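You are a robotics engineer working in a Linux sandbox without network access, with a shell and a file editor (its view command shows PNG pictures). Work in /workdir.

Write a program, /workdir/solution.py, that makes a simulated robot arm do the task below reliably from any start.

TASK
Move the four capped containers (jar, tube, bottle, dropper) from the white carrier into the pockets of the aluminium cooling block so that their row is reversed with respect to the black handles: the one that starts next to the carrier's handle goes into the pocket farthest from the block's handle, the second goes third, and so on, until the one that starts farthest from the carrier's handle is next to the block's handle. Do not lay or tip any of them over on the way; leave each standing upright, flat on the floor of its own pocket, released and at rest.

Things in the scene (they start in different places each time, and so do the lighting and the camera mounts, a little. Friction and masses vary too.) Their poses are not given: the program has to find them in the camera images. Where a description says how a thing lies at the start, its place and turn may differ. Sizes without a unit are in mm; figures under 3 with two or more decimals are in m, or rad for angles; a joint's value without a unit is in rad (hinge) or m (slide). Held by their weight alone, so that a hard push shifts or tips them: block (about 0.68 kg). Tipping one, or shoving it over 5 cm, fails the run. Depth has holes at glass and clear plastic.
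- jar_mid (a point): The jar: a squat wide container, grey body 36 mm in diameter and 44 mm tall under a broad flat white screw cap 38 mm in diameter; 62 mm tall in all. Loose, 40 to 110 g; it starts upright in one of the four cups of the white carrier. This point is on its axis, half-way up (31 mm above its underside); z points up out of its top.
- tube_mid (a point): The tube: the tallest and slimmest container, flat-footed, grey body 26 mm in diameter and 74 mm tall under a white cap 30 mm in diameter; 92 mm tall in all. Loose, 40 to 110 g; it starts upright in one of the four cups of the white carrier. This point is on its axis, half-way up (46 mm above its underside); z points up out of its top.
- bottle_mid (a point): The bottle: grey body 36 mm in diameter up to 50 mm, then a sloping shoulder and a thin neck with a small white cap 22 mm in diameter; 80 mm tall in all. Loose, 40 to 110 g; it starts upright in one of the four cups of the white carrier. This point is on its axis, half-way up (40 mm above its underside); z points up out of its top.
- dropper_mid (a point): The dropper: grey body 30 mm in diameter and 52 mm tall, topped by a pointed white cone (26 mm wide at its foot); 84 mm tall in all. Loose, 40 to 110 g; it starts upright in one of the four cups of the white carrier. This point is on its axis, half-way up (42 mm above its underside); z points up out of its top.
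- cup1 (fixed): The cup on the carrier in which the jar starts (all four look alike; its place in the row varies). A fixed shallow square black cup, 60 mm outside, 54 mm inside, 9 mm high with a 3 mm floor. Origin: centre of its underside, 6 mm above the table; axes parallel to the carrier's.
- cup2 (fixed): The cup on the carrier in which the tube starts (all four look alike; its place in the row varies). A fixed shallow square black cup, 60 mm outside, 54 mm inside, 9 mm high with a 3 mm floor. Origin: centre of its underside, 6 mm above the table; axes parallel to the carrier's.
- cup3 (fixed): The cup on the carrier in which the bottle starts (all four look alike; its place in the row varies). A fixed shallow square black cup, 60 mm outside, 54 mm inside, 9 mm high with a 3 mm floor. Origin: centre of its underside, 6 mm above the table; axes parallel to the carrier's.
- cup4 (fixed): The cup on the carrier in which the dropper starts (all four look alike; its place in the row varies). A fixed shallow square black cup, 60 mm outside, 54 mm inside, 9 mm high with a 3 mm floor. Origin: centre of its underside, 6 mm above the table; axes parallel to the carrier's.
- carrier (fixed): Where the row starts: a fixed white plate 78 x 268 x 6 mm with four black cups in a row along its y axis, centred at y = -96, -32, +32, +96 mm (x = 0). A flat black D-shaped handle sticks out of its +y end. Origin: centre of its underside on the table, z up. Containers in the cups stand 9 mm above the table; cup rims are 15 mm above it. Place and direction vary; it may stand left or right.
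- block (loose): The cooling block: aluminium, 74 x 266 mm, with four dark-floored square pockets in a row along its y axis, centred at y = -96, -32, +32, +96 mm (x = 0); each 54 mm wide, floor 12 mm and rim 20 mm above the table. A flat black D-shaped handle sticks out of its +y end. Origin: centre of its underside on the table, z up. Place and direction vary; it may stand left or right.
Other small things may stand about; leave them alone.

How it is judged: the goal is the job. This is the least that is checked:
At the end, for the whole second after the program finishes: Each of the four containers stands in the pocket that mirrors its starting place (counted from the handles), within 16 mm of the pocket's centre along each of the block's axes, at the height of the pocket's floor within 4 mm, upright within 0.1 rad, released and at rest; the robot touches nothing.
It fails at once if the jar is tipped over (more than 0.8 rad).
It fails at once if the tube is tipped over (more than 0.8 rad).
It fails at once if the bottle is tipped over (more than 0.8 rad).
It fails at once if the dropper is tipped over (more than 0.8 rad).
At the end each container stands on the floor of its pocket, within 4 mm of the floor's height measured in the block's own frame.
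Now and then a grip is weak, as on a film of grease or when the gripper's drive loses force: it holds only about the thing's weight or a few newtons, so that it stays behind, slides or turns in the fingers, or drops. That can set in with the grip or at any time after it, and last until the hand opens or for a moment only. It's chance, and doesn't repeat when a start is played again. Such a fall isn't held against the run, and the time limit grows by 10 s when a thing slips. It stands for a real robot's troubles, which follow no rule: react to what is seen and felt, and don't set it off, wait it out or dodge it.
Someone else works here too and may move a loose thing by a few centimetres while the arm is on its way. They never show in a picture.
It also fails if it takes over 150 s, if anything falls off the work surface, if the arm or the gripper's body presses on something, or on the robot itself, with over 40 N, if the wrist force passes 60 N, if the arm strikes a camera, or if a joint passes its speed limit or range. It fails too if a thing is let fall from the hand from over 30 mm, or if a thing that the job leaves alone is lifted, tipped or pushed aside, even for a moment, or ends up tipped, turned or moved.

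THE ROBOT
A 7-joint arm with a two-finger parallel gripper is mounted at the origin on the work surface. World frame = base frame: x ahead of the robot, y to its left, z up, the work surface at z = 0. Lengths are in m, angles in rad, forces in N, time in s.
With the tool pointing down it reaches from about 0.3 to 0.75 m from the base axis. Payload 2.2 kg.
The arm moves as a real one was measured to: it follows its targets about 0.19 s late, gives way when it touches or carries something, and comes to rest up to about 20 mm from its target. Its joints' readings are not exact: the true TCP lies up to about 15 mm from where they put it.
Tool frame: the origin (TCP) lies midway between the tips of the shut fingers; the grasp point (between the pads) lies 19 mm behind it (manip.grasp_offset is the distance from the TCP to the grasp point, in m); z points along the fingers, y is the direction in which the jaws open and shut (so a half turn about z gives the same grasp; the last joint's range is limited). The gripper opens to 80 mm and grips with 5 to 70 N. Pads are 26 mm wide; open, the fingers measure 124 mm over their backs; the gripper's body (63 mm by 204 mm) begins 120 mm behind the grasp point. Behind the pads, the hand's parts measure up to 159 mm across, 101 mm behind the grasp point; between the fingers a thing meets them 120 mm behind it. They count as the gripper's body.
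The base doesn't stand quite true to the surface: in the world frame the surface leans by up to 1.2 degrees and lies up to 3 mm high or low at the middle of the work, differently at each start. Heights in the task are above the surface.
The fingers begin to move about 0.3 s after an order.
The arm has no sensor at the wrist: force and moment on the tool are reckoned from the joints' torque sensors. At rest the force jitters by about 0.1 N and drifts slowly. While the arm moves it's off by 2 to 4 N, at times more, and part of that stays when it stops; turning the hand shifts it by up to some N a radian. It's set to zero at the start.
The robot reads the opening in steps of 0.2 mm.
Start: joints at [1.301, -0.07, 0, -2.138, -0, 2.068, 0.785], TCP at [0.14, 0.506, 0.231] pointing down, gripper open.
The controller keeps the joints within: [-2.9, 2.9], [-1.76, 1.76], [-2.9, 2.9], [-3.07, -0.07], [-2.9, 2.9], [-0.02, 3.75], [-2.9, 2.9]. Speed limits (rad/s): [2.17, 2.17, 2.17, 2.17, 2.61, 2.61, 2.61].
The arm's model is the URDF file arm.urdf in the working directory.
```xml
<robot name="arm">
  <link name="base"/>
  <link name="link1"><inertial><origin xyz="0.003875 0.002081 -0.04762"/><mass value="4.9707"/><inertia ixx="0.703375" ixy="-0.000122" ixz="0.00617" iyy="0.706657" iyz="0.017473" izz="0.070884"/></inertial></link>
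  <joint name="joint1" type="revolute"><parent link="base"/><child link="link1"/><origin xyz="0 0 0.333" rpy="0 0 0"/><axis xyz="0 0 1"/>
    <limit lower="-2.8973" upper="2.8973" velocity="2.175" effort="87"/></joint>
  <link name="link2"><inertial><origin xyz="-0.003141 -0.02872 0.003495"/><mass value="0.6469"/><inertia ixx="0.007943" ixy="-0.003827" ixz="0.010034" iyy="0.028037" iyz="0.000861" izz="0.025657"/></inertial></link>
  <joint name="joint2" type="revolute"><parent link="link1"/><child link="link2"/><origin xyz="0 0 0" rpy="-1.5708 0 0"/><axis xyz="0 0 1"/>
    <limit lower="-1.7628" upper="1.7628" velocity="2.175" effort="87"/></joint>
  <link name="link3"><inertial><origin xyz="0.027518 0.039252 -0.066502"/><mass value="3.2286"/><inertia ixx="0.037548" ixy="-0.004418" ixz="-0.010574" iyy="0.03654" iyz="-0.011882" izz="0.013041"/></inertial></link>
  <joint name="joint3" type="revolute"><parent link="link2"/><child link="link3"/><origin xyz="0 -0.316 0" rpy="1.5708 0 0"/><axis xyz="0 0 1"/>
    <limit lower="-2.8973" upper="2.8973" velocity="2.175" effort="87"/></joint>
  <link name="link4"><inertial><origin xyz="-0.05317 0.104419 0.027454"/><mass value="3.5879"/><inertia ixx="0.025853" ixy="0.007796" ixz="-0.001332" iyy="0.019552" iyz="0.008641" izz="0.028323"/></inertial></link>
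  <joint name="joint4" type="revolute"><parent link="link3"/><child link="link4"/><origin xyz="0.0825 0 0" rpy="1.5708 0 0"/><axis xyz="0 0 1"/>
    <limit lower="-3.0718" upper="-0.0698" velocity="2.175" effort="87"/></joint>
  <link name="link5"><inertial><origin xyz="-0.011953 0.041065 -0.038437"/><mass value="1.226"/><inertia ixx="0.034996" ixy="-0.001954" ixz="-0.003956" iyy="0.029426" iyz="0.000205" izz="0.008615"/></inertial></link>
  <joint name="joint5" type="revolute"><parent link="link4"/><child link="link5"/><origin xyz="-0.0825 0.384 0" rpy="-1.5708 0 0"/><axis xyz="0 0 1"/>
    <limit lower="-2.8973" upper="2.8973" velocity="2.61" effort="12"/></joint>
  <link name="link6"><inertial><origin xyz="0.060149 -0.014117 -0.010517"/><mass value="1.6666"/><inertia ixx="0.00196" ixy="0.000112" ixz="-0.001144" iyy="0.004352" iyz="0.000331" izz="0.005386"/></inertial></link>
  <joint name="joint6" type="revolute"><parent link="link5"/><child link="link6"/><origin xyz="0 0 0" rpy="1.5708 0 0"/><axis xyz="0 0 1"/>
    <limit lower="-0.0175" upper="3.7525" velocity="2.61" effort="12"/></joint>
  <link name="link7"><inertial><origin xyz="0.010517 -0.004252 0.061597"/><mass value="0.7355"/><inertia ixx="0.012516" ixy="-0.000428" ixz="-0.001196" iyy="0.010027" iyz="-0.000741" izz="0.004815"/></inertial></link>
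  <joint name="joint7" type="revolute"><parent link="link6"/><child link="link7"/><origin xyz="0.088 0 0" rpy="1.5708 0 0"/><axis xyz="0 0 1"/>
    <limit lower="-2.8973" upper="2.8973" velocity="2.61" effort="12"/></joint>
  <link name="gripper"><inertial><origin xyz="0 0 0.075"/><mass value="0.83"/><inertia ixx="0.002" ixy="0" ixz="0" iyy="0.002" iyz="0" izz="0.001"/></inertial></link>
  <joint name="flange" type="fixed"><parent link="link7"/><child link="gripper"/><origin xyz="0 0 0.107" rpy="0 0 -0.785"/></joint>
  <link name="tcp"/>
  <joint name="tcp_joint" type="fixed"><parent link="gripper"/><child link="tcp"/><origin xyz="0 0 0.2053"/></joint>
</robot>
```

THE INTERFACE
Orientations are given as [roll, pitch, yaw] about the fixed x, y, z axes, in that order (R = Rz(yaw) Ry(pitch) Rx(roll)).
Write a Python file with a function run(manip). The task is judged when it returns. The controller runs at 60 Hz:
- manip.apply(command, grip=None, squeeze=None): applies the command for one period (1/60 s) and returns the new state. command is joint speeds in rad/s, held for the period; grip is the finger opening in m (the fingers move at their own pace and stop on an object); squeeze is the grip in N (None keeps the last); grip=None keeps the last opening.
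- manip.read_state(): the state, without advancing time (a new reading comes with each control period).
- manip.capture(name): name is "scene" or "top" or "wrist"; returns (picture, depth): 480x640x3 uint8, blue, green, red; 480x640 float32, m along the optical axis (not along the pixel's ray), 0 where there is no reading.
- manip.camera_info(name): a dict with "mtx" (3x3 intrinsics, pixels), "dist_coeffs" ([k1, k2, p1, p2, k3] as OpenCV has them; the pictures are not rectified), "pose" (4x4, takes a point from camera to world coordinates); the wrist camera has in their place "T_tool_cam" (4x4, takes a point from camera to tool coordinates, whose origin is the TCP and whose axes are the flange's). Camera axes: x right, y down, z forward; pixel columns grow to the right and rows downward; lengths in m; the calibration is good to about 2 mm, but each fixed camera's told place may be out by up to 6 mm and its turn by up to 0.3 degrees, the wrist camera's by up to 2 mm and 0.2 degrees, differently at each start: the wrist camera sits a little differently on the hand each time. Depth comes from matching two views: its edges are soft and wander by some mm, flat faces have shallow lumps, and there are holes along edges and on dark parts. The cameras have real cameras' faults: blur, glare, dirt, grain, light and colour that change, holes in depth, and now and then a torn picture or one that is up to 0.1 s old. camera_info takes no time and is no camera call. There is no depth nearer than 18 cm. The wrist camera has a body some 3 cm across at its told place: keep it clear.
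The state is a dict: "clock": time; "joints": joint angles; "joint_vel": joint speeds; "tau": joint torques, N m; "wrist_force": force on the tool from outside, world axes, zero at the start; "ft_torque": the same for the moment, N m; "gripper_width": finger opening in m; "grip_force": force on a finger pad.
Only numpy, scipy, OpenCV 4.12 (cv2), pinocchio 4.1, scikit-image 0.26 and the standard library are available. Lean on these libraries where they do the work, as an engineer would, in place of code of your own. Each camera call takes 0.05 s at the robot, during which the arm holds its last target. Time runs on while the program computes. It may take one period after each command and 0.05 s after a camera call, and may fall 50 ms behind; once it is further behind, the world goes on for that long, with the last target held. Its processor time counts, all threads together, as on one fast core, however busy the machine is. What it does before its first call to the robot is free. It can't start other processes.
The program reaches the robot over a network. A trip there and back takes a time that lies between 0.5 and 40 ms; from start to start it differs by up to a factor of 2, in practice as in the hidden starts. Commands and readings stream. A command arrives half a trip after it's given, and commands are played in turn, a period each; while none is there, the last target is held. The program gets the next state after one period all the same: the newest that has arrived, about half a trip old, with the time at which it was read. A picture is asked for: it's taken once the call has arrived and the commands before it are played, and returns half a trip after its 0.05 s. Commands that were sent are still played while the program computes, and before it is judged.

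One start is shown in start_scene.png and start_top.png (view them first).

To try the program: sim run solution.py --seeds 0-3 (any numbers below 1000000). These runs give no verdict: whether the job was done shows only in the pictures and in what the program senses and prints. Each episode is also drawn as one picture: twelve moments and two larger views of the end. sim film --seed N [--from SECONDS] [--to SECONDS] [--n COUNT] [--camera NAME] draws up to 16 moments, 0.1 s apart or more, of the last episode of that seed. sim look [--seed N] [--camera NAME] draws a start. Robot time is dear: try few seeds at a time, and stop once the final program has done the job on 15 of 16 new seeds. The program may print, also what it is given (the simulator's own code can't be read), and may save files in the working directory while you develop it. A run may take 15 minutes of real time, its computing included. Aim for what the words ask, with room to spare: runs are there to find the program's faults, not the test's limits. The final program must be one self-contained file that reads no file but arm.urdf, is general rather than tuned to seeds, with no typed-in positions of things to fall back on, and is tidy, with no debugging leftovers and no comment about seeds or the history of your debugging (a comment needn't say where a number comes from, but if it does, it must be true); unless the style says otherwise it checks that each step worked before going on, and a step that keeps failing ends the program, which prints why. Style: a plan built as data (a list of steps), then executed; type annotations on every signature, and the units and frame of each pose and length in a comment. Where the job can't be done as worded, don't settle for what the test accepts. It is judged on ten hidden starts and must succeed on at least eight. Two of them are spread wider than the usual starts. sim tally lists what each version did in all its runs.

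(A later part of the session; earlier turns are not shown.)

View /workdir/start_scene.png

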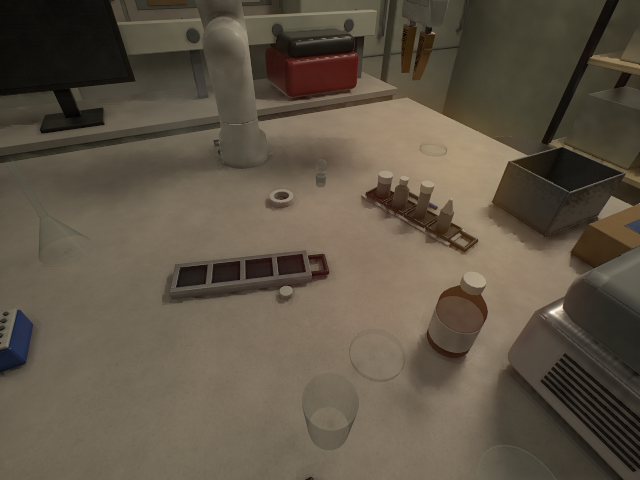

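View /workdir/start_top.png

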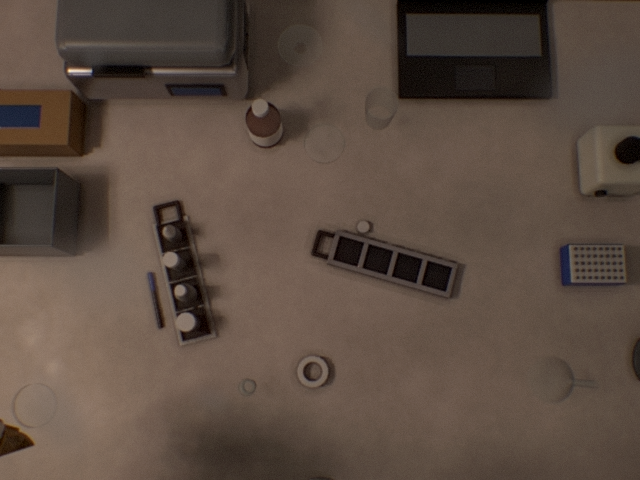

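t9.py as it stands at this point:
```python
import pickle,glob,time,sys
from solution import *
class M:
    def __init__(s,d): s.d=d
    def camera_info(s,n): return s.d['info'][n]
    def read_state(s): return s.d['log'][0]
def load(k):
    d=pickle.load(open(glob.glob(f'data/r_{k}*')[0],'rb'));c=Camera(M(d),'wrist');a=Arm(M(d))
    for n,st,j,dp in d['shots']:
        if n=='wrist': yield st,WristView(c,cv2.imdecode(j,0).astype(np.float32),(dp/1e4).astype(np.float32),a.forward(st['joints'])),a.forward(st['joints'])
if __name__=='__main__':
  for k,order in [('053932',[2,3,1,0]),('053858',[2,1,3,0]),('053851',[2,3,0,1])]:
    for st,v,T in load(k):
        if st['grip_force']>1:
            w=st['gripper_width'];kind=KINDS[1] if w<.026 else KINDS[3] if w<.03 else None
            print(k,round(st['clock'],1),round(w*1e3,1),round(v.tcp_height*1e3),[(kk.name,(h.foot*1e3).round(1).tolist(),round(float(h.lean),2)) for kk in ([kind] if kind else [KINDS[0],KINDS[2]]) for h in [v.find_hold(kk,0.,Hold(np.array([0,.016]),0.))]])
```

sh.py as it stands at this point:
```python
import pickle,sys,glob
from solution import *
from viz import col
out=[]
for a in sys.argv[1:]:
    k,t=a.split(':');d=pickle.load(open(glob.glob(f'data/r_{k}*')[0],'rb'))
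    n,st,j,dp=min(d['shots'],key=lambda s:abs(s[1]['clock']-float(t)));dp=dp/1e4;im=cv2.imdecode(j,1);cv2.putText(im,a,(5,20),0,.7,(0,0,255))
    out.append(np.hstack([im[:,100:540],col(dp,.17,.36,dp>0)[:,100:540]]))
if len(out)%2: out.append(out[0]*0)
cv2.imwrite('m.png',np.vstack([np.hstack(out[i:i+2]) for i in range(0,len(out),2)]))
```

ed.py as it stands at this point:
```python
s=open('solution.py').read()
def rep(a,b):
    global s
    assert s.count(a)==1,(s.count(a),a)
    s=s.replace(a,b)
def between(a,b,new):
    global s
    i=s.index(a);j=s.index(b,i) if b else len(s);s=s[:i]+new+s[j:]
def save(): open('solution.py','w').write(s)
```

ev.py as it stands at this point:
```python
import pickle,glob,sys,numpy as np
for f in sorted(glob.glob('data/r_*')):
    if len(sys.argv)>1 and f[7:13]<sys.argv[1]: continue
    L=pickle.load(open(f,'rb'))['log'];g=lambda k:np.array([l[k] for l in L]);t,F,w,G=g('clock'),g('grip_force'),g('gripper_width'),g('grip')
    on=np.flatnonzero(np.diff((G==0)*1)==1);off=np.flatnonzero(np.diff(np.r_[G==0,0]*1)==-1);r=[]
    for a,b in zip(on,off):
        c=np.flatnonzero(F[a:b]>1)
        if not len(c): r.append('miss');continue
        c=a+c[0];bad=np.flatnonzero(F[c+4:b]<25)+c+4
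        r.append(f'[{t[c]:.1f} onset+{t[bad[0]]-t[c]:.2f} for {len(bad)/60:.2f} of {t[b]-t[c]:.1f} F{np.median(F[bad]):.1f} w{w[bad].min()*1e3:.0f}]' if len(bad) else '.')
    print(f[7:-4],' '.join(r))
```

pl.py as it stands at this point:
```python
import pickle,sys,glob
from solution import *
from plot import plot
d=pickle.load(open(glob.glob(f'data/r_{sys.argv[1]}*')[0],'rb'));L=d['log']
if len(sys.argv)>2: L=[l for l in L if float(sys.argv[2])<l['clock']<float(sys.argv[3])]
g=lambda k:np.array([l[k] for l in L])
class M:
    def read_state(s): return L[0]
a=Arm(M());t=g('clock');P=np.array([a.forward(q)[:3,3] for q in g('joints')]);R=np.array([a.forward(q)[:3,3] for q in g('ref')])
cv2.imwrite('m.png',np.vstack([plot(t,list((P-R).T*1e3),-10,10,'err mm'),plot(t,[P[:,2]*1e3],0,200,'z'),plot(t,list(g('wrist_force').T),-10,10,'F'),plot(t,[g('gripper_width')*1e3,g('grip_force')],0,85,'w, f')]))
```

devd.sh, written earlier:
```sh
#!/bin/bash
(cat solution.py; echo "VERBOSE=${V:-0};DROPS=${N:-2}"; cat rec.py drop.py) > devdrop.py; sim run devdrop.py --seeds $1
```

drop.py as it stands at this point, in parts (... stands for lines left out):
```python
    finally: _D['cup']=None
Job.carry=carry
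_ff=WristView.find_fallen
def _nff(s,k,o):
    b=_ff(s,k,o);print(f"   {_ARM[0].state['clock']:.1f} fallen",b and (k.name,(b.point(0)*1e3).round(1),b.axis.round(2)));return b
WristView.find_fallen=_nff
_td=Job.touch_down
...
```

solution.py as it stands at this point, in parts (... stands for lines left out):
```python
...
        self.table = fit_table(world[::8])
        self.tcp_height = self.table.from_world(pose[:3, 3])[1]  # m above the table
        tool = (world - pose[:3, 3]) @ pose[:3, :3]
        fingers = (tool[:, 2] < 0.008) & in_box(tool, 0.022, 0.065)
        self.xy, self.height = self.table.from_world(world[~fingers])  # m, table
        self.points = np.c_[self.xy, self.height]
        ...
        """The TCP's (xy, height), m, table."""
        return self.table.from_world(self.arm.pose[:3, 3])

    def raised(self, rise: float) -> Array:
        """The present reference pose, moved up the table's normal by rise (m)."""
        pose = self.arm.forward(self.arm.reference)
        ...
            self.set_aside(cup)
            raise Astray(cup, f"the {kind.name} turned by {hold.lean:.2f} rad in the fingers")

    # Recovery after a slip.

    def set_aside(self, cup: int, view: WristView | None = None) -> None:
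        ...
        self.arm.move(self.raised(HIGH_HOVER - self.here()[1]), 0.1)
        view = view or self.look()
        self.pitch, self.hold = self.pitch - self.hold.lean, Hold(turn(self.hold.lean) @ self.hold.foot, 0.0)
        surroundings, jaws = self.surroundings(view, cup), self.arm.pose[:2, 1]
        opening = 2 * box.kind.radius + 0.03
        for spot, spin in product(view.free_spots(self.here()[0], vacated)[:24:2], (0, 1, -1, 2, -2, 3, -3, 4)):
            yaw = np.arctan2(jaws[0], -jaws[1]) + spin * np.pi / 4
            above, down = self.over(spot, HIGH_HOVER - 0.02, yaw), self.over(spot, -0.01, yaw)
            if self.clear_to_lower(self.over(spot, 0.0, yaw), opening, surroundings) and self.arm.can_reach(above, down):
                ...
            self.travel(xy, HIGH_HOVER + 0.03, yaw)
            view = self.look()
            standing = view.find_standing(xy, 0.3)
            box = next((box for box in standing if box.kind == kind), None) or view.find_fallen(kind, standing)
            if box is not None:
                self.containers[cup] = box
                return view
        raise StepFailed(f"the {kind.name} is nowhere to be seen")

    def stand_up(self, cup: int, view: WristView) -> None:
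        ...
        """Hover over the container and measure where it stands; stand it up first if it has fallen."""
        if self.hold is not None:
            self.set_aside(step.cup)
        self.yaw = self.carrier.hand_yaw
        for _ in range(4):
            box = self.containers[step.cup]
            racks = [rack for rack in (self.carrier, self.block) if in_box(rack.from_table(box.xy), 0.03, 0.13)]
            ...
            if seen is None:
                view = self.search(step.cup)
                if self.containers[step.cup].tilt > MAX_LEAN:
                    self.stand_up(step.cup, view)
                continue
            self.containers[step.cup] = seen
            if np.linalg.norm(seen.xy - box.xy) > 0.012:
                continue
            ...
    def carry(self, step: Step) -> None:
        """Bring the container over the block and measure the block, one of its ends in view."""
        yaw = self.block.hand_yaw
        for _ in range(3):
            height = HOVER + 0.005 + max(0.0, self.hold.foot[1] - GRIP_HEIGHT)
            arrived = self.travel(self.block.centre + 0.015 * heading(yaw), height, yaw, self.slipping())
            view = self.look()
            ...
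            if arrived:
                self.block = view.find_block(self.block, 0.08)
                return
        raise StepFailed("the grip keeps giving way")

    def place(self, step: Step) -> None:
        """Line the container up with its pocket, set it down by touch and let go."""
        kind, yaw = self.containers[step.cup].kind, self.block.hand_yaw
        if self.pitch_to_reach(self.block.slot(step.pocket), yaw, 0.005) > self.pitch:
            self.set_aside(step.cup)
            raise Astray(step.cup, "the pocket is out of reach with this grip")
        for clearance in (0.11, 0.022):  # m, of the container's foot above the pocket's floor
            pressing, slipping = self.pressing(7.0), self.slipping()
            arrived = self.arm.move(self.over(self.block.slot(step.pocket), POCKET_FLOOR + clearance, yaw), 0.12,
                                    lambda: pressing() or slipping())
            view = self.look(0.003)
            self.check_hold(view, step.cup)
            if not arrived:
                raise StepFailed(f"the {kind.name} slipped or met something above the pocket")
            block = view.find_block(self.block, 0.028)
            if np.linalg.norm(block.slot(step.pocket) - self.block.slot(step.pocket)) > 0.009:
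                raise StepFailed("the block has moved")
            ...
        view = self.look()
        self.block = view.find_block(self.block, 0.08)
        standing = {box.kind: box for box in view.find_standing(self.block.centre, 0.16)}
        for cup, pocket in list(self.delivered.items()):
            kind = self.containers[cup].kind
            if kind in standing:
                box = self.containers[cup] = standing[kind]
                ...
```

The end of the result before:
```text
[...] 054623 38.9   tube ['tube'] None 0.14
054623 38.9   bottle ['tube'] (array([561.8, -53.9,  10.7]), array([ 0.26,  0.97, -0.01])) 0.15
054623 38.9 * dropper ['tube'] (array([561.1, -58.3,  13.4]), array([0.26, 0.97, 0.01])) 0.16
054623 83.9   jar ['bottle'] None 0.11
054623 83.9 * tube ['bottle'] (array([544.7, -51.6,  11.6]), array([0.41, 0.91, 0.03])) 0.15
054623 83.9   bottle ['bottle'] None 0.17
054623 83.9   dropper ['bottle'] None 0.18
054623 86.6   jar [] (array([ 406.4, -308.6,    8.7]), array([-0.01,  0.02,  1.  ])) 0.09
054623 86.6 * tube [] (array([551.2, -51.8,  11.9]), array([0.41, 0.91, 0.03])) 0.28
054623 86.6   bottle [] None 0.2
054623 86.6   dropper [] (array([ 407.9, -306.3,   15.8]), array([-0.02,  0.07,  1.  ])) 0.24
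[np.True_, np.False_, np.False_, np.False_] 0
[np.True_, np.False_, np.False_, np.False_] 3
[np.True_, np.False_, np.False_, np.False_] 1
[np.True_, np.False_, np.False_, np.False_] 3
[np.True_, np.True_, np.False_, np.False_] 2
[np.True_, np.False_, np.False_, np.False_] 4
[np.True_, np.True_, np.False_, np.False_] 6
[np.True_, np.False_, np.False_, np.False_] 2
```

```bash
cd /workdir; cat > t11.py <<'E'
from t9 import *
np.set_printoptions(suppress=True,precision=3,linewidth=150)
for st,v,T in load('054623'):
    if 101<st['clock']<105:
        p=v.points[v.facing&(v.height>.06)];W=v.table.to_world(p[:,:2],0.)+p[:,2:]*v.table.up;t=(W-T[:3,3])@T[:3,:3];t=t[(abs(t[:,1])>.02)&(abs(t[:,1])<.12)];print(len(t),t[::3][:14])
    if abs(st['clock']-36.1)<.3 or abs(st['clock']-83.9)<.3: print([(b.kind.name,b.point(0)) for b in v.find_standing(T[:2,3],.3)])
E
python3 t11.py; python3 sh.py 054623:36.1 054623:83.9
```

```text
[('jar', array([ 0.4  , -0.309,  0.008])), ('tube', array([ 0.444, -0.27 ,  0.009])), ('jar', array([0.576, 0.194, 0.002]))]
[('bottle', array([0.575, 0.194, 0.011]))]
11 [[-0.007 -0.068  0.01 ]
 [-0.006 -0.076 -0.013]
 [-0.042  0.046 -0.006]
 [-0.042 -0.046 -0.017]]
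12 [[-0.003 -0.069 -0.008]
 [-0.011 -0.087 -0.021]
 [-0.034  0.044 -0.014]
 [-0.041  0.046 -0.012]]
```

```bash
cd /workdir; cat > edit5.py <<'E'
from ed import *
rep("fingers = (tool[:, 2] < 0.008) & in_box(tool, 0.022, 0.065)","fingers = (tool[:, 2] < 0.018) & in_box(tool, 0.07, 0.11)  # and the smear around them")
rep('''            box = next((box for box in standing if box.kind == kind), None) or view.find_fallen(kind, standing)
            if box is not None:
''','''            box = next((box for box in standing if box.kind == kind), None) or view.find_fallen(kind, standing)
            if box is not None and all(np.linalg.norm(box.xy - other.xy) > 0.025 for other in self.others(cup)):
''')
rep('''            box = next((box for box in standing if box.kind == kind), None) or view.find_fallen(kind, standing)
            if box is not None and all(np.linalg.norm(box.xy - other.xy) > 0.025 for other in self.others(cup)):
                self.containers[cup] = box
                return view
''','''            for box in [*standing, view.find_fallen(kind, standing)]:
                if box and box.kind == kind and all(np.linalg.norm(box.xy - o.xy) > 0.025 for o in self.others(cup)):
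                    self.containers[cup] = box
                    return view
''')
rep('''    def raised(self''','''    def present_yaw(self) -> float:
        """The hand's yaw, rad, world."""
        jaws = self.arm.pose[:2, 1]
        return float(np.arctan2(jaws[0], -jaws[1]))

    def raised(self''')
rep("surroundings, jaws = self.surroundings(view, cup), self.arm.pose[:2, 1]","surroundings = self.surroundings(view, cup)")
rep("np.arctan2(jaws[0], -jaws[1]) + spin","self.present_yaw() + spin")
rep("        self.yaw = self.carrier.hand_yaw\n        for _ in range(4):","        self.yaw = self.present_yaw()\n        for _ in range(5):")
rep("                    self.stand_up(step.cup, view)\n","                    self.stand_up(step.cup, view)\n                self.yaw = self.present_yaw()\n")
rep('''        for cup, pocket in list(self.delivered.items()):
''','''        for cup, pocket in list(self.delivered.items()):
''')
save()
E
python3 edit5.py; N=1 ./devd.sh 6-9
```

```text
seed 6: stopped at 31.90 s: the program stopped with an error, or used up its computing time (31.9 s, 1.17 s of it while the program computed)
  peaks (forces smoothed over 0.04 s; joint_speed as a share of its limit): {'wrist_N': 4.31, 'joint_speed': 0.55}
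  printed:
    Traceback (most recent call last):
      File "/workdir/devdrop.py", line 1145, in run
        try: _run(r)
             ~~~~^^^
      File "/workdir/devdrop.py", line 1116, in run
        execute(Job(manip), build_plan())
        ~~~~~~~^^^^^^^^^^^^^^^^^^^^^^^^^^
      File "/workdir/devdrop.py", line 1100, in execute
        step.action(job, step)
        ~~~~~~~~~~~^^^^^^^^^^^
      File "/workdir/devdrop.py", line 965, in locate
        self.stand_up(step.cup, view)
        ~~~~~~~~~~~~~^^^^^^^^^^^^^^^^
      File "/workdir/devdrop.py", line 912, in stand_up
        closer = near_view.find_fallen(box.kind, near_view.find_standing(box.xy, 0.15), box.axis)
    TypeError: _nff() takes 3 positional arguments but 4 were given
    row from the handle: bottle, dropper, tube, jar
       12.0 block [664.6 241.5] moved [  8.6 -10.5] -1.3
       15.9 touch gap 0.9 pitch 0.00
    bottle stands in pocket 4, off centre and floor by [ 0.8 -0.7 -0.6] mm
       DROP 25.5
       26.3 hold dropper None w 49.9 f 0.0 pitch 0.00
    26.3 s: carry failed: the dropper has slipped out of the hand
       28.4 fallen ('dropper', array([499.3, -71.7,  13.9]), array([-0.28,  0.96, -0.  ]))
    rec 054822_5437
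seed 7: stopped at 48.09 s: the program stopped with an error, or used up its computing time (48.09 s, 1.32 s of it while the program computed)
  peaks (forces smoothed over 0.04 s; joint_speed as a share of its limit): {'wrist_N': 4.99, 'joint_speed': 0.53}
  printed:
    Traceback (most recent call last):
      File "/workdir/devdrop.py", line 1145, in run
        try: _run(r)
             ~~~~^^^
      File "/workdir/devdrop.py", line 1116, in run
        execute(Job(manip), build_plan())
        ~~~~~~~^^^^^^^^^^^^^^^^^^^^^^^^^^
      File "/workdir/devdrop.py", line 1100, in execute
        step.action(job, step)
        ~~~~~~~~~~~^^^^^^^^^^^
      File "/workdir/devdrop.py", line 965, in locate
        self.stand_up(step.cup, view)
        ~~~~~~~~~~~~~^^^^^^^^^^^^^^^^
      File "/workdir/devdrop.py", line 912, in stand_up
        closer = near_view.find_fallen(box.kind, near_view.find_standing(box.xy, 0.15), box.axis)
    TypeError: _nff() takes 3 positional arguments but 4 were given
    row from the handle: bottle, jar, dropper, tube
       10.0 block [ 476.9 -314.7] moved [-7.1 -6.7] -1.6
       14.0 touch gap -3.7 pitch 0.00
    bottle stands in pocket 4, off centre and floor by [-1.4 -1.2  0.1] mm
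       29.8 touch gap -0.1 pitch 0.00
    jar stands in pocket 3, off centre and floor by [-1.2 -1.2 -0. ] mm
       DROP 39.7
       40.7 hold dropper None w 41.5 f 0.0 pitch 0.00
    40.7 s: carry failed: the dropper has slipped out of the hand
       42.5 fallen ('dropper', array([455.2, 177.1,  14. ]), array([ 0.11, -0.99, -0.01]))
    rec 054842_5442
seed 8: stopped at 50.48 s: the program stopped with an error, or used up its computing time (50.48 s, 1.68 s of it while the program computed)
  peaks (forces smoothed over 0.04 s; joint_speed as a share of its limit): {'wrist_N': 2.88, 'joint_speed': 0.56}
  printed:
    Traceback (most recent call last):
      File "/workdir/devdrop.py", line 1145, in run
        try: _run(r)
             ~~~~^^^
      File "/workdir/devdrop.py", line 1116, in run
        execute(Job(manip), build_plan())
        ~~~~~~~^^^^^^^^^^^^^^^^^^^^^^^^^^
      File "/workdir/devdrop.py", line 1100, in execute
        step.action(job, step)
        ~~~~~~~~~~~^^^^^^^^^^^
      File "/workdir/devdrop.py", line 965, in locate
        self.stand_up(step.cup, view)
        ~~~~~~~~~~~~~^^^^^^^^^^^^^^^^
      File "/workdir/devdrop.py", line 912, in stand_up
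        closer = near_view.find_fallen(box.kind, near_view.find_standing(box.xy, 0.15), box.axis)
    TypeError: _nff() takes 3 positional arguments but 4 were given
    row from the handle: dropper, bottle, tube, jar
       12.4 block [600.1 307.4] moved [ 4.1 -8.6] -1.2
    13.6 s: place failed: the dropper slipped or met something above the pocket
       18.9 touch gap -0.0 pitch 0.00
    dropper stands in pocket 4, off centre and floor by [ 0.4  0.3 -1.3] mm
       35.2 touch gap -3.1 pitch 0.00
    bottle stands in pocket 3, off centre and floor by [ 0.4  0.9 -1. ] mm
       DROP 45.5
       46.4 hold tube None w 47.9 f 0.0 pitch 0.00
    46.4 s: carry failed: the tube has slipped out of the hand
       48.1 fallen ('tube', array([688.8, 406.2,  31.6]), array([-0.73, -0.68,  0.  ]))
    rec 054846_5441
seed 9: stopped at 43.68 s: the program stopped with an error, or used up its computing time (43.68 s, 1.49 s of it while the program computed)
  peaks (forces smoothed over 0.04 s; joint_speed as a share of its limit): {'wrist_N': 4.49, 'joint_speed': 0.56}
  printed:
    Traceback (most recent call last):
      File "/workdir/devdrop.py", line 1145, in run
        try: _run(r)
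             ~~~~^^^
      File "/workdir/devdrop.py", line 1116, in run
        execute(Job(manip), build_plan())
        ~~~~~~~^^^^^^^^^^^^^^^^^^^^^^^^^^
      File "/workdir/devdrop.py", line 1100, in execute
        step.action(job, step)
        ~~~~~~~~~~~^^^^^^^^^^^
      File "/workdir/devdrop.py", line 965, in locate
        self.stand_up(step.cup, view)
        ~~~~~~~~~~~~~^^^^^^^^^^^^^^^^
      File "/workdir/devdrop.py", line 912, in stand_up
        closer = near_view.find_fallen(box.kind, near_view.find_standing(box.xy, 0.15), box.axis)
    TypeError: _nff() takes 3 positional arguments but 4 were given
    row from the handle: tube, dropper, bottle, jar
       10.4 block [ 586.5 -166.8] moved [ -5.5 -10.8] 0.4
       14.3 touch gap -1.8 pitch 0.00
    tube stands in pocket 4, off centre and floor by [-1.2  0.7 -0.4] mm
       28.7 touch gap -0.4 pitch 0.00
    dropper stands in pocket 3, off centre and floor by [-1.8  0.  -0.6] mm
       DROP 37.5
       38.5 hold bottle None w 46.0 f 0.0 pitch 0.00
    38.5 s: carry failed: the bottle has slipped out of the hand
       40.2 fallen ('bottle', array([605.7, -28.8,  17.3]), array([-0.21,  0.98, -0.01]))
    rec 054835_5440
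seed 6 drawn, picture: /workdir/pics/film_30_6.png
seed 7 drawn, picture: /workdir/pics/film_30_7.png
seed 8 drawn, picture: /workdir/pics/film_30_8.png
seed 9 drawn, picture: /workdir/pics/film_30_9.png
4 run
```

```bash
cd /workdir; sed -i 's/def _nff(s,k,o):/def _nff(s,k,*o):/; s/b=_ff(s,k,o)/b=_ff(s,k,*o)/' drop.py; wc -l solution.py; grep -E "^(class|def| +def) " solution.py | awk '{print $2}' | cut -d'(' -f1 | sort | uniq -d; python3 ev.py 0546; python3 pl.py 054842 8 17; cp m.png m0.png;  python3 pl.py 054846 10 37; python3 -c "
import cv2,numpy as np;cv2.imwrite('m.png',np.vstack([cv2.imread('m0.png'),cv2.imread('m.png')]))"
```

View /workdir/m.png

```text
1116 solution.py
__init__
find_block
pose
054602_28675 . miss . . . miss
054623_28672 . . miss . . [71.2 onset+0.18 for 0.15 of 2.6 F2.5 w23] miss . .
054822_5437 . . miss
054835_5440 . . . miss
054842_5442 . . . miss
054846_5441 [7.9 onset+5.19 for 5.42 of 11.0 F13.9 w26] . . miss
```

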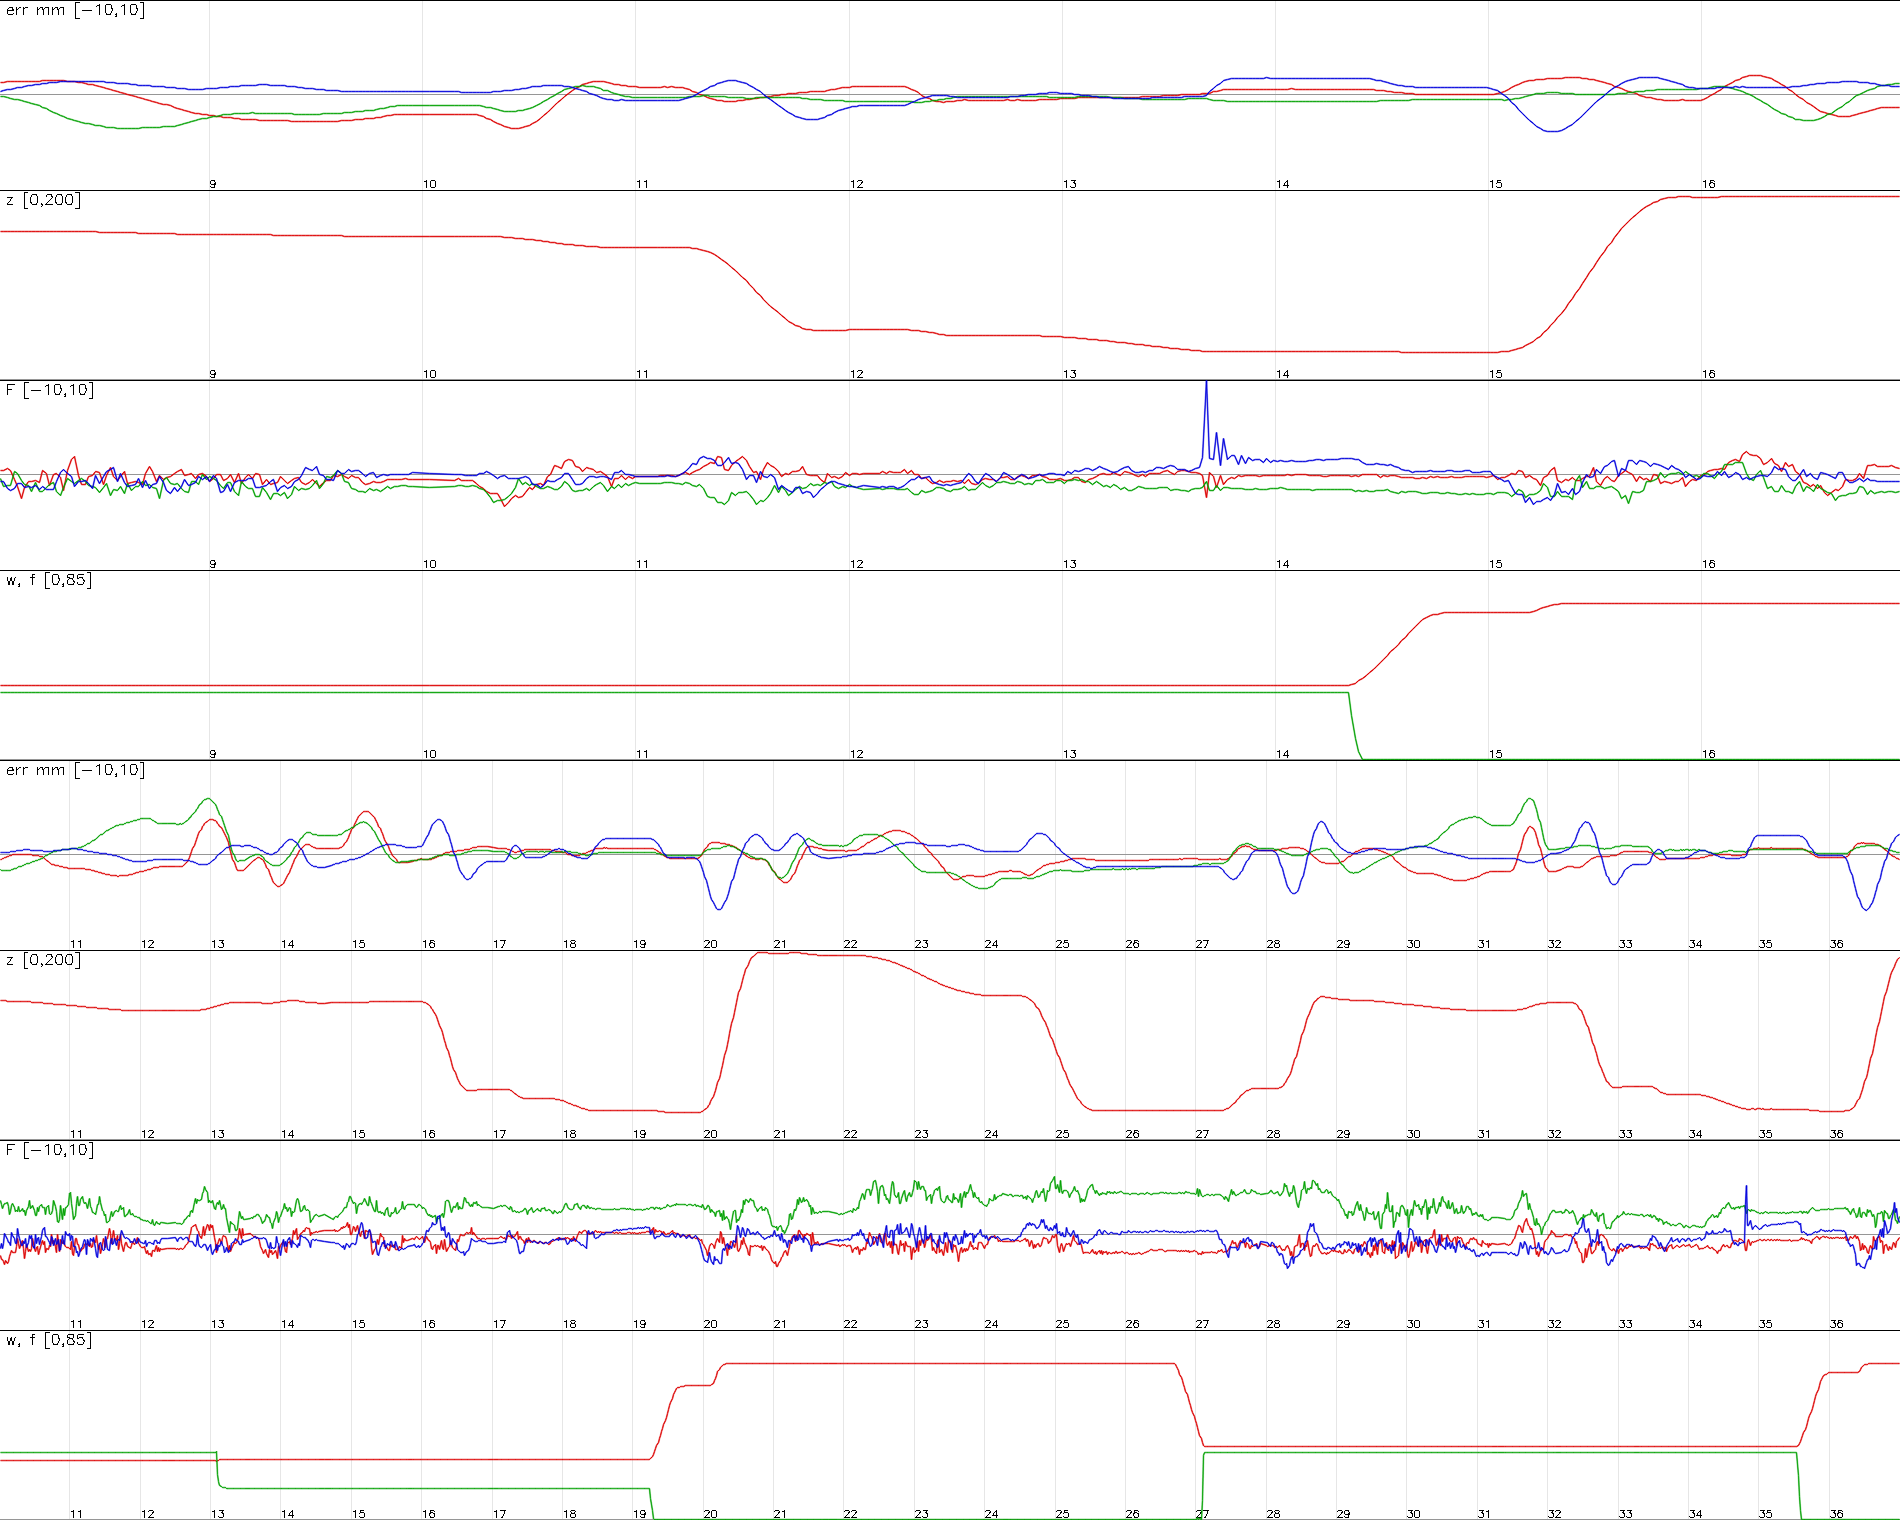

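```bash
cd /workdir; cat > edit6.py <<'E'
from ed import *
between("        for clearance in (0.11, 0.022):","            block = view.find_block(self.block, 0.028)",'''        for clearance in (0.11, 0.022):  # m, of the container's foot above the pocket's floor
            def approach(slipping: Callable[[], bool]) -> bool:
                pressing = self.pressing(7.0)
                goal = self.over(self.block.slot(step.pocket), POCKET_FLOOR + clearance, yaw)
                if not self.arm.move(goal, 0.12, lambda: pressing() or slipping()) and not slipping():
                    raise StepFailed(f"the {kind.name} met something above the pocket")
                return not slipping()
            view = self.bring(step.cup, approach)
''')
between('''        for _ in range(3):
            height = HOVER + 0.005''',"    def place(",'''
        def cross(slipping: Callable[[], bool]) -> bool:
            height = HOVER + 0.005 + max(0.0, self.hold.foot[1] - GRIP_HEIGHT)
            return self.travel(self.block.centre + 0.015 * heading(yaw), height, yaw, slipping)
        self.block = self.bring(step.cup, cross).find_block(self.block, 0.08)

''')
rep("    # Recovery after a slip.",'''    def bring(self, cup: int, move: Callable[[Callable[[], bool]], bool]) -> WristView:
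        """Make a move with the container, which stops on the test for slipping that it is given.
        After a slip, measure the container anew and go on. Returns the view on arrival."""
        for _ in range(3):
            arrived = move(self.slipping())
            view = self.look(0.004)
            self.check_hold(view, cup)
            if arrived:
                return view
        raise StepFailed("the grip keeps giving way")

    # Recovery after a slip.''')
save()
s=open('solution.py').read()
# one guarded-move signature for both
s=s.replace('''            def approach(slipping: Callable[[], bool]) -> bool:
                pressing = self.pressing(7.0)
                goal = self.over(self.block.slot(step.pocket), POCKET_FLOOR + clearance, yaw)
                if not self.arm.move(goal, 0.12, lambda: pressing() or slipping()) and not slipping():
                    raise StepFailed(f"the {kind.name} met something above the pocket")
                return not slipping()
''','''            def approach(stop_if: Callable[[], bool]) -> bool:
                return self.arm.move(self.over(self.block.slot(step.pocket), POCKET_FLOOR + clearance, yaw), 0.12, stop_if)
''')
s=s.replace('''        """Make a move with the container, which stops on the test for slipping that it is given.
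        After a slip, measure the container anew and go on. Returns the view on arrival."""
        for _ in range(3):
            arrived = move(self.slipping())
''','''        """Make a move with the container, stopping if it slips or meets something; then measure
        it anew and go on. Returns the view on arrival."""
        for _ in range(3):
            slipping, pressing = self.slipping(), self.pressing(9.0)
            arrived = move(lambda: slipping() or pressing())
''').replace('"the grip keeps giving way"','"the container keeps slipping or meeting something"').replace("def cross(slipping:","def cross(stop_if:").replace("height, yaw, slipping)","height, yaw, stop_if)")
open('solution.py','w').write(s)
E
python3 edit6.py; N=1 ./devd.sh 6-9
```

```text
seed 6: stopped at 150.01 s: out of time (150.01 s, 1.72 s of it while the program computed)
  peaks (forces smoothed over 0.04 s; joint_speed as a share of its limit): {'wrist_N': 4.26, 'joint_speed': 0.55}
  printed:
    row from the handle: bottle, dropper, tube, jar
       8.8 hold bottle (array([ 3.7, 12.5]), 0.065) w 33.2 f 30.0 pitch 0.00
       12.0 block [664.4 241.5] moved [  8.4 -10.5] -1.4
       16.0 touch gap 1.8 pitch 0.00
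    bottle stands in pocket 4, off centre and floor by [ 0.2 -0.4 -0.8] mm
       31.9 touch gap -1.9 pitch 0.00
    dropper stands in pocket 3, off centre and floor by [ 1.8  1.1 -1.4] mm
       DROP 41.4
       42.2 hold tube None w 49.9 f 0.0 pitch 0.00
    42.2 s: carry failed: the tube has slipped out of the hand
       44.6 fallen ('tube', array([ 474.8, -301.7,   11.9]), array([ 0.82, -0.57,  0.03]))
       51.0 fallen ('tube', array([ 474.8, -303.9,   12.1]), array([ 0.81, -0.58,  0.02]))
       63.8 touch gap 1.3 pitch -1.05
       82.3 touch gap -1.5 pitch 0.00
    tube stands in pocket 2, off centre and floor by [-0.   2.  -0.5] mm
       95.5 hold jar (array([ 6.1, 22.4]), 0.129) w 34.2 f 30.0 pitch 0.14
       100.9 touch gap -6.3 pitch 0.01
    102.8 s: carry failed: the jar turned by 0.13 rad in the fingers
       108.6 hold jar (array([ 3.5, 30.3]), 0.171) w 34.2 f 30.0 pitch 0.14
       113.9 touch gap -7.8 pitch -0.03
    115.7 s: carry failed: the jar turned by 0.17 rad in the fingers
       121.7 hold jar (array([ 3.2, 26.9]), 0.164) w 34.2 f 30.0 pitch 0.14
       127.0 touch gap -7.8 pitch -0.02
    128.9 s: carry failed: the jar turned by 0.16 rad in the fingers
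       134.7 hold jar (array([ 3.8, 26.2]), 0.169) w 34.2 f 30.0 pitch 0.14
       140.1 touch gap -7.8 pitch -0.03
    141.9 s: carry failed: the jar turned by 0.17 rad in the fingers
       148.3 hold jar (array([ 3.5, 30.5]), 0.162) w 34.3 f 13.4 pitch 0.14
seed 7: ran (100.64 s, 2.27 s of it while the program computed)
  peaks (forces smoothed over 0.04 s; joint_speed as a share of its limit): {'wrist_N': 5.21, 'joint_speed': 0.56}
  printed:
    row from the handle: bottle, jar, dropper, tube
       10.1 block [ 477.1 -314.7] moved [-6.9 -6.7] -1.7
       14.1 touch gap -4.0 pitch 0.00
    bottle stands in pocket 4, off centre and floor by [-0.7 -1.   0. ] mm
       29.9 touch gap 0.3 pitch 0.00
    jar stands in pocket 3, off centre and floor by [-1.1 -0.9 -0. ] mm
       DROP 39.9
       41.0 hold dropper None w 41.5 f 0.0 pitch 0.00
    41.0 s: carry failed: the dropper has slipped out of the hand
       42.8 fallen ('dropper', array([460.8, 137.5,  13.8]), array([ 0.18, -0.98,  0.  ]))
       51.3 fallen ('dropper', array([454. , 140.8,  13.7]), array([ 0.19, -0.98,  0.01]))
       62.2 touch gap 0.8 pitch -0.79
       79.7 touch gap -1.5 pitch 0.00
    dropper stands in pocket 2, off centre and floor by [-1.1 -0.4 -0.8] mm
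       96.1 touch gap -0.6 pitch 0.00
    tube stands in pocket 1, off centre and floor by [-0.4  0.5  0.1] mm
    done: the row stands reversed in the block
    rec 055052_12246
seed 8: ran (152.62 s, 2.23 s of it while the program computed)
  peaks (forces smoothed over 0.04 s; joint_speed as a share of its limit): {'wrist_N': 4.43, 'joint_speed': 0.57}
  printed:
    row from the handle: dropper, bottle, tube, jar
       12.3 block [600.2 307.4] moved [ 4.2 -8.6] -1.3
       16.6 touch gap 1.6 pitch 0.00
    dropper stands in pocket 4, off centre and floor by [ 0.  -0.3 -1.2] mm
       32.9 touch gap -2.3 pitch 0.00
    bottle stands in pocket 3, off centre and floor by [ 0.4  1.1 -0.9] mm
       DROP 43.0
       44.0 hold tube None w 40.7 f 0.0 pitch 0.00
    44.0 s: carry failed: the tube has slipped out of the hand
       45.7 fallen ('tube', array([475.9, 494.6,  11.2]), array([ 0.64, -0.77,  0.04]))
       50.6 fallen ('tube', array([472.5, 496.5,  10.6]), array([ 0.64, -0.77,  0.03]))
       60.0 touch gap 1.6 pitch -0.79
       72.4 touch gap 0.8 pitch 0.00
    tube stands in pocket 2, off centre and floor by [ 1.7  0.7 -0.7] mm
       83.7 hold jar (array([ 5.2, 21.5]), 0.146) w 34.2 f 30.0 pitch 0.07
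       89.5 touch gap -5.6 pitch -0.08
    91.3 s: carry failed: the jar turned by 0.15 rad in the fingers
       97.3 hold jar (array([ 3.1, 23.3]), 0.15) w 34.2 f 30.0 pitch 0.07
       103.0 touch gap -6.3 pitch -0.08
    104.8 s: carry failed: the jar turned by 0.15 rad in the fingers
       110.8 hold jar (array([ 3.8, 23.7]), 0.163) w 34.2 f 30.0 pitch 0.07
       116.4 touch gap -6.6 pitch -0.09
    118.2 s: carry failed: the jar turned by 0.16 rad in the fingers
       124.2 hold jar (array([ 5.4, 35.9]), 0.186) w 34.2 f 30.0 pitch 0.07
       129.9 touch gap -7.7 pitch -0.12
    131.7 s: carry failed: the jar turned by 0.19 rad in the fingers
       135.7 hold jar (array([-1.2, 33.7]), -0.014) w 35.1 f 6.6 pitch 0.07
    137.2 s: pick failed: the jar stayed behind
       143.5 hold jar (array([ 5.9, 34.6]), 0.189) w 33.2 f 30.0 pitch 0.07
       149.2 touch gap -7.8 pitch -0.12
    151.1 s: carry failed: the jar turned by 0.19 rad in the fingers
    stopping: carry has failed 5 times
    rec 055206_12247
seed 9: ran (123.93 s, 2.88 s of it while the program computed)
  peaks (forces smoothed over 0.04 s; joint_speed as a share of its limit): {'wrist_N': 8.19, 'joint_speed': 0.56}
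  printed:
    row from the handle: tube, dropper, bottle, jar
       10.3 block [ 586.4 -166.8] moved [ -9.6 -14.8] 0.4
       14.4 touch gap -1.5 pitch 0.00
    tube stands in pocket 4, off centre and floor by [-1.3  0.7 -0.3] mm
       28.8 touch gap -1.8 pitch 0.00
    dropper stands in pocket 3, off centre and floor by [-1.5 -0.4 -0.9] mm
       DROP 37.8
       38.8 hold bottle None w 46.0 f 0.0 pitch 0.00
    38.8 s: carry failed: the bottle has slipped out of the hand
       40.6 fallen ('bottle', array([402.2, -48.9,  17.2]), array([-0.03,  1.  , -0.01]))
       43.8 fallen ('bottle', array([396.7, -42.5,  17.4]), array([-0.04,  1.  , -0.  ]))
    45.0 s: locate failed: the fingers met something on the way down to the bottle
       53.4 fallen ('bottle', array([388.1, -47.2,  17.2]), array([-0.03,  1.  , -0.01]))
    53.4 s: locate failed: no way to grip the fallen bottle
       55.7 fallen ('bottle', array([388.8, -46.7,  17.1]), array([-0.04,  1.  , -0.01]))
       58.9 fallen ('bottle', array([396.6, -42. ,  17.1]), array([-0.04,  1.  , -0.  ]))
    62.2 s: locate failed: the grip on the fallen bottle is weak
       70.4 fallen ('bottle', array([389.4, -47.2,  16.9]), array([-0.03,  1.  ,  0.  ]))
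       73.7 fallen ('bottle', array([397.3, -41.8,  16.9]), array([-0.03,  1.  ,  0.  ]))
       84.4 touch gap -1.2 pitch 0.79
       102.7 hold bottle (array([-2.2, 23.9]), 0.011) w 32.1 f 30.0 pitch 0.00
       103.5 hold bottle (array([-1.7, 21.3]), 0.024) w 32.1 f 30.0 pitch 0.00
       105.3 touch gap 0.0 pitch 0.00
    bottle stands in pocket 2, off centre and floor by [-2.7  1.3 -0.6] mm
       119.5 touch gap 1.7 pitch 0.00
    jar stands in pocket 1, off centre and floor by [-2.1  0.6 -0.5] mm
    done: the row stands reversed in the block
    rec 055126_12249
seed 6 drawn, picture: /workdir/pics/film_34_6.png
seed 7 drawn, picture: /workdir/pics/film_34_7.png
seed 8 drawn, picture: /workdir/pics/film_34_8.png
seed 9 drawn, picture: /workdir/pics/film_34_9.png
4 run
```

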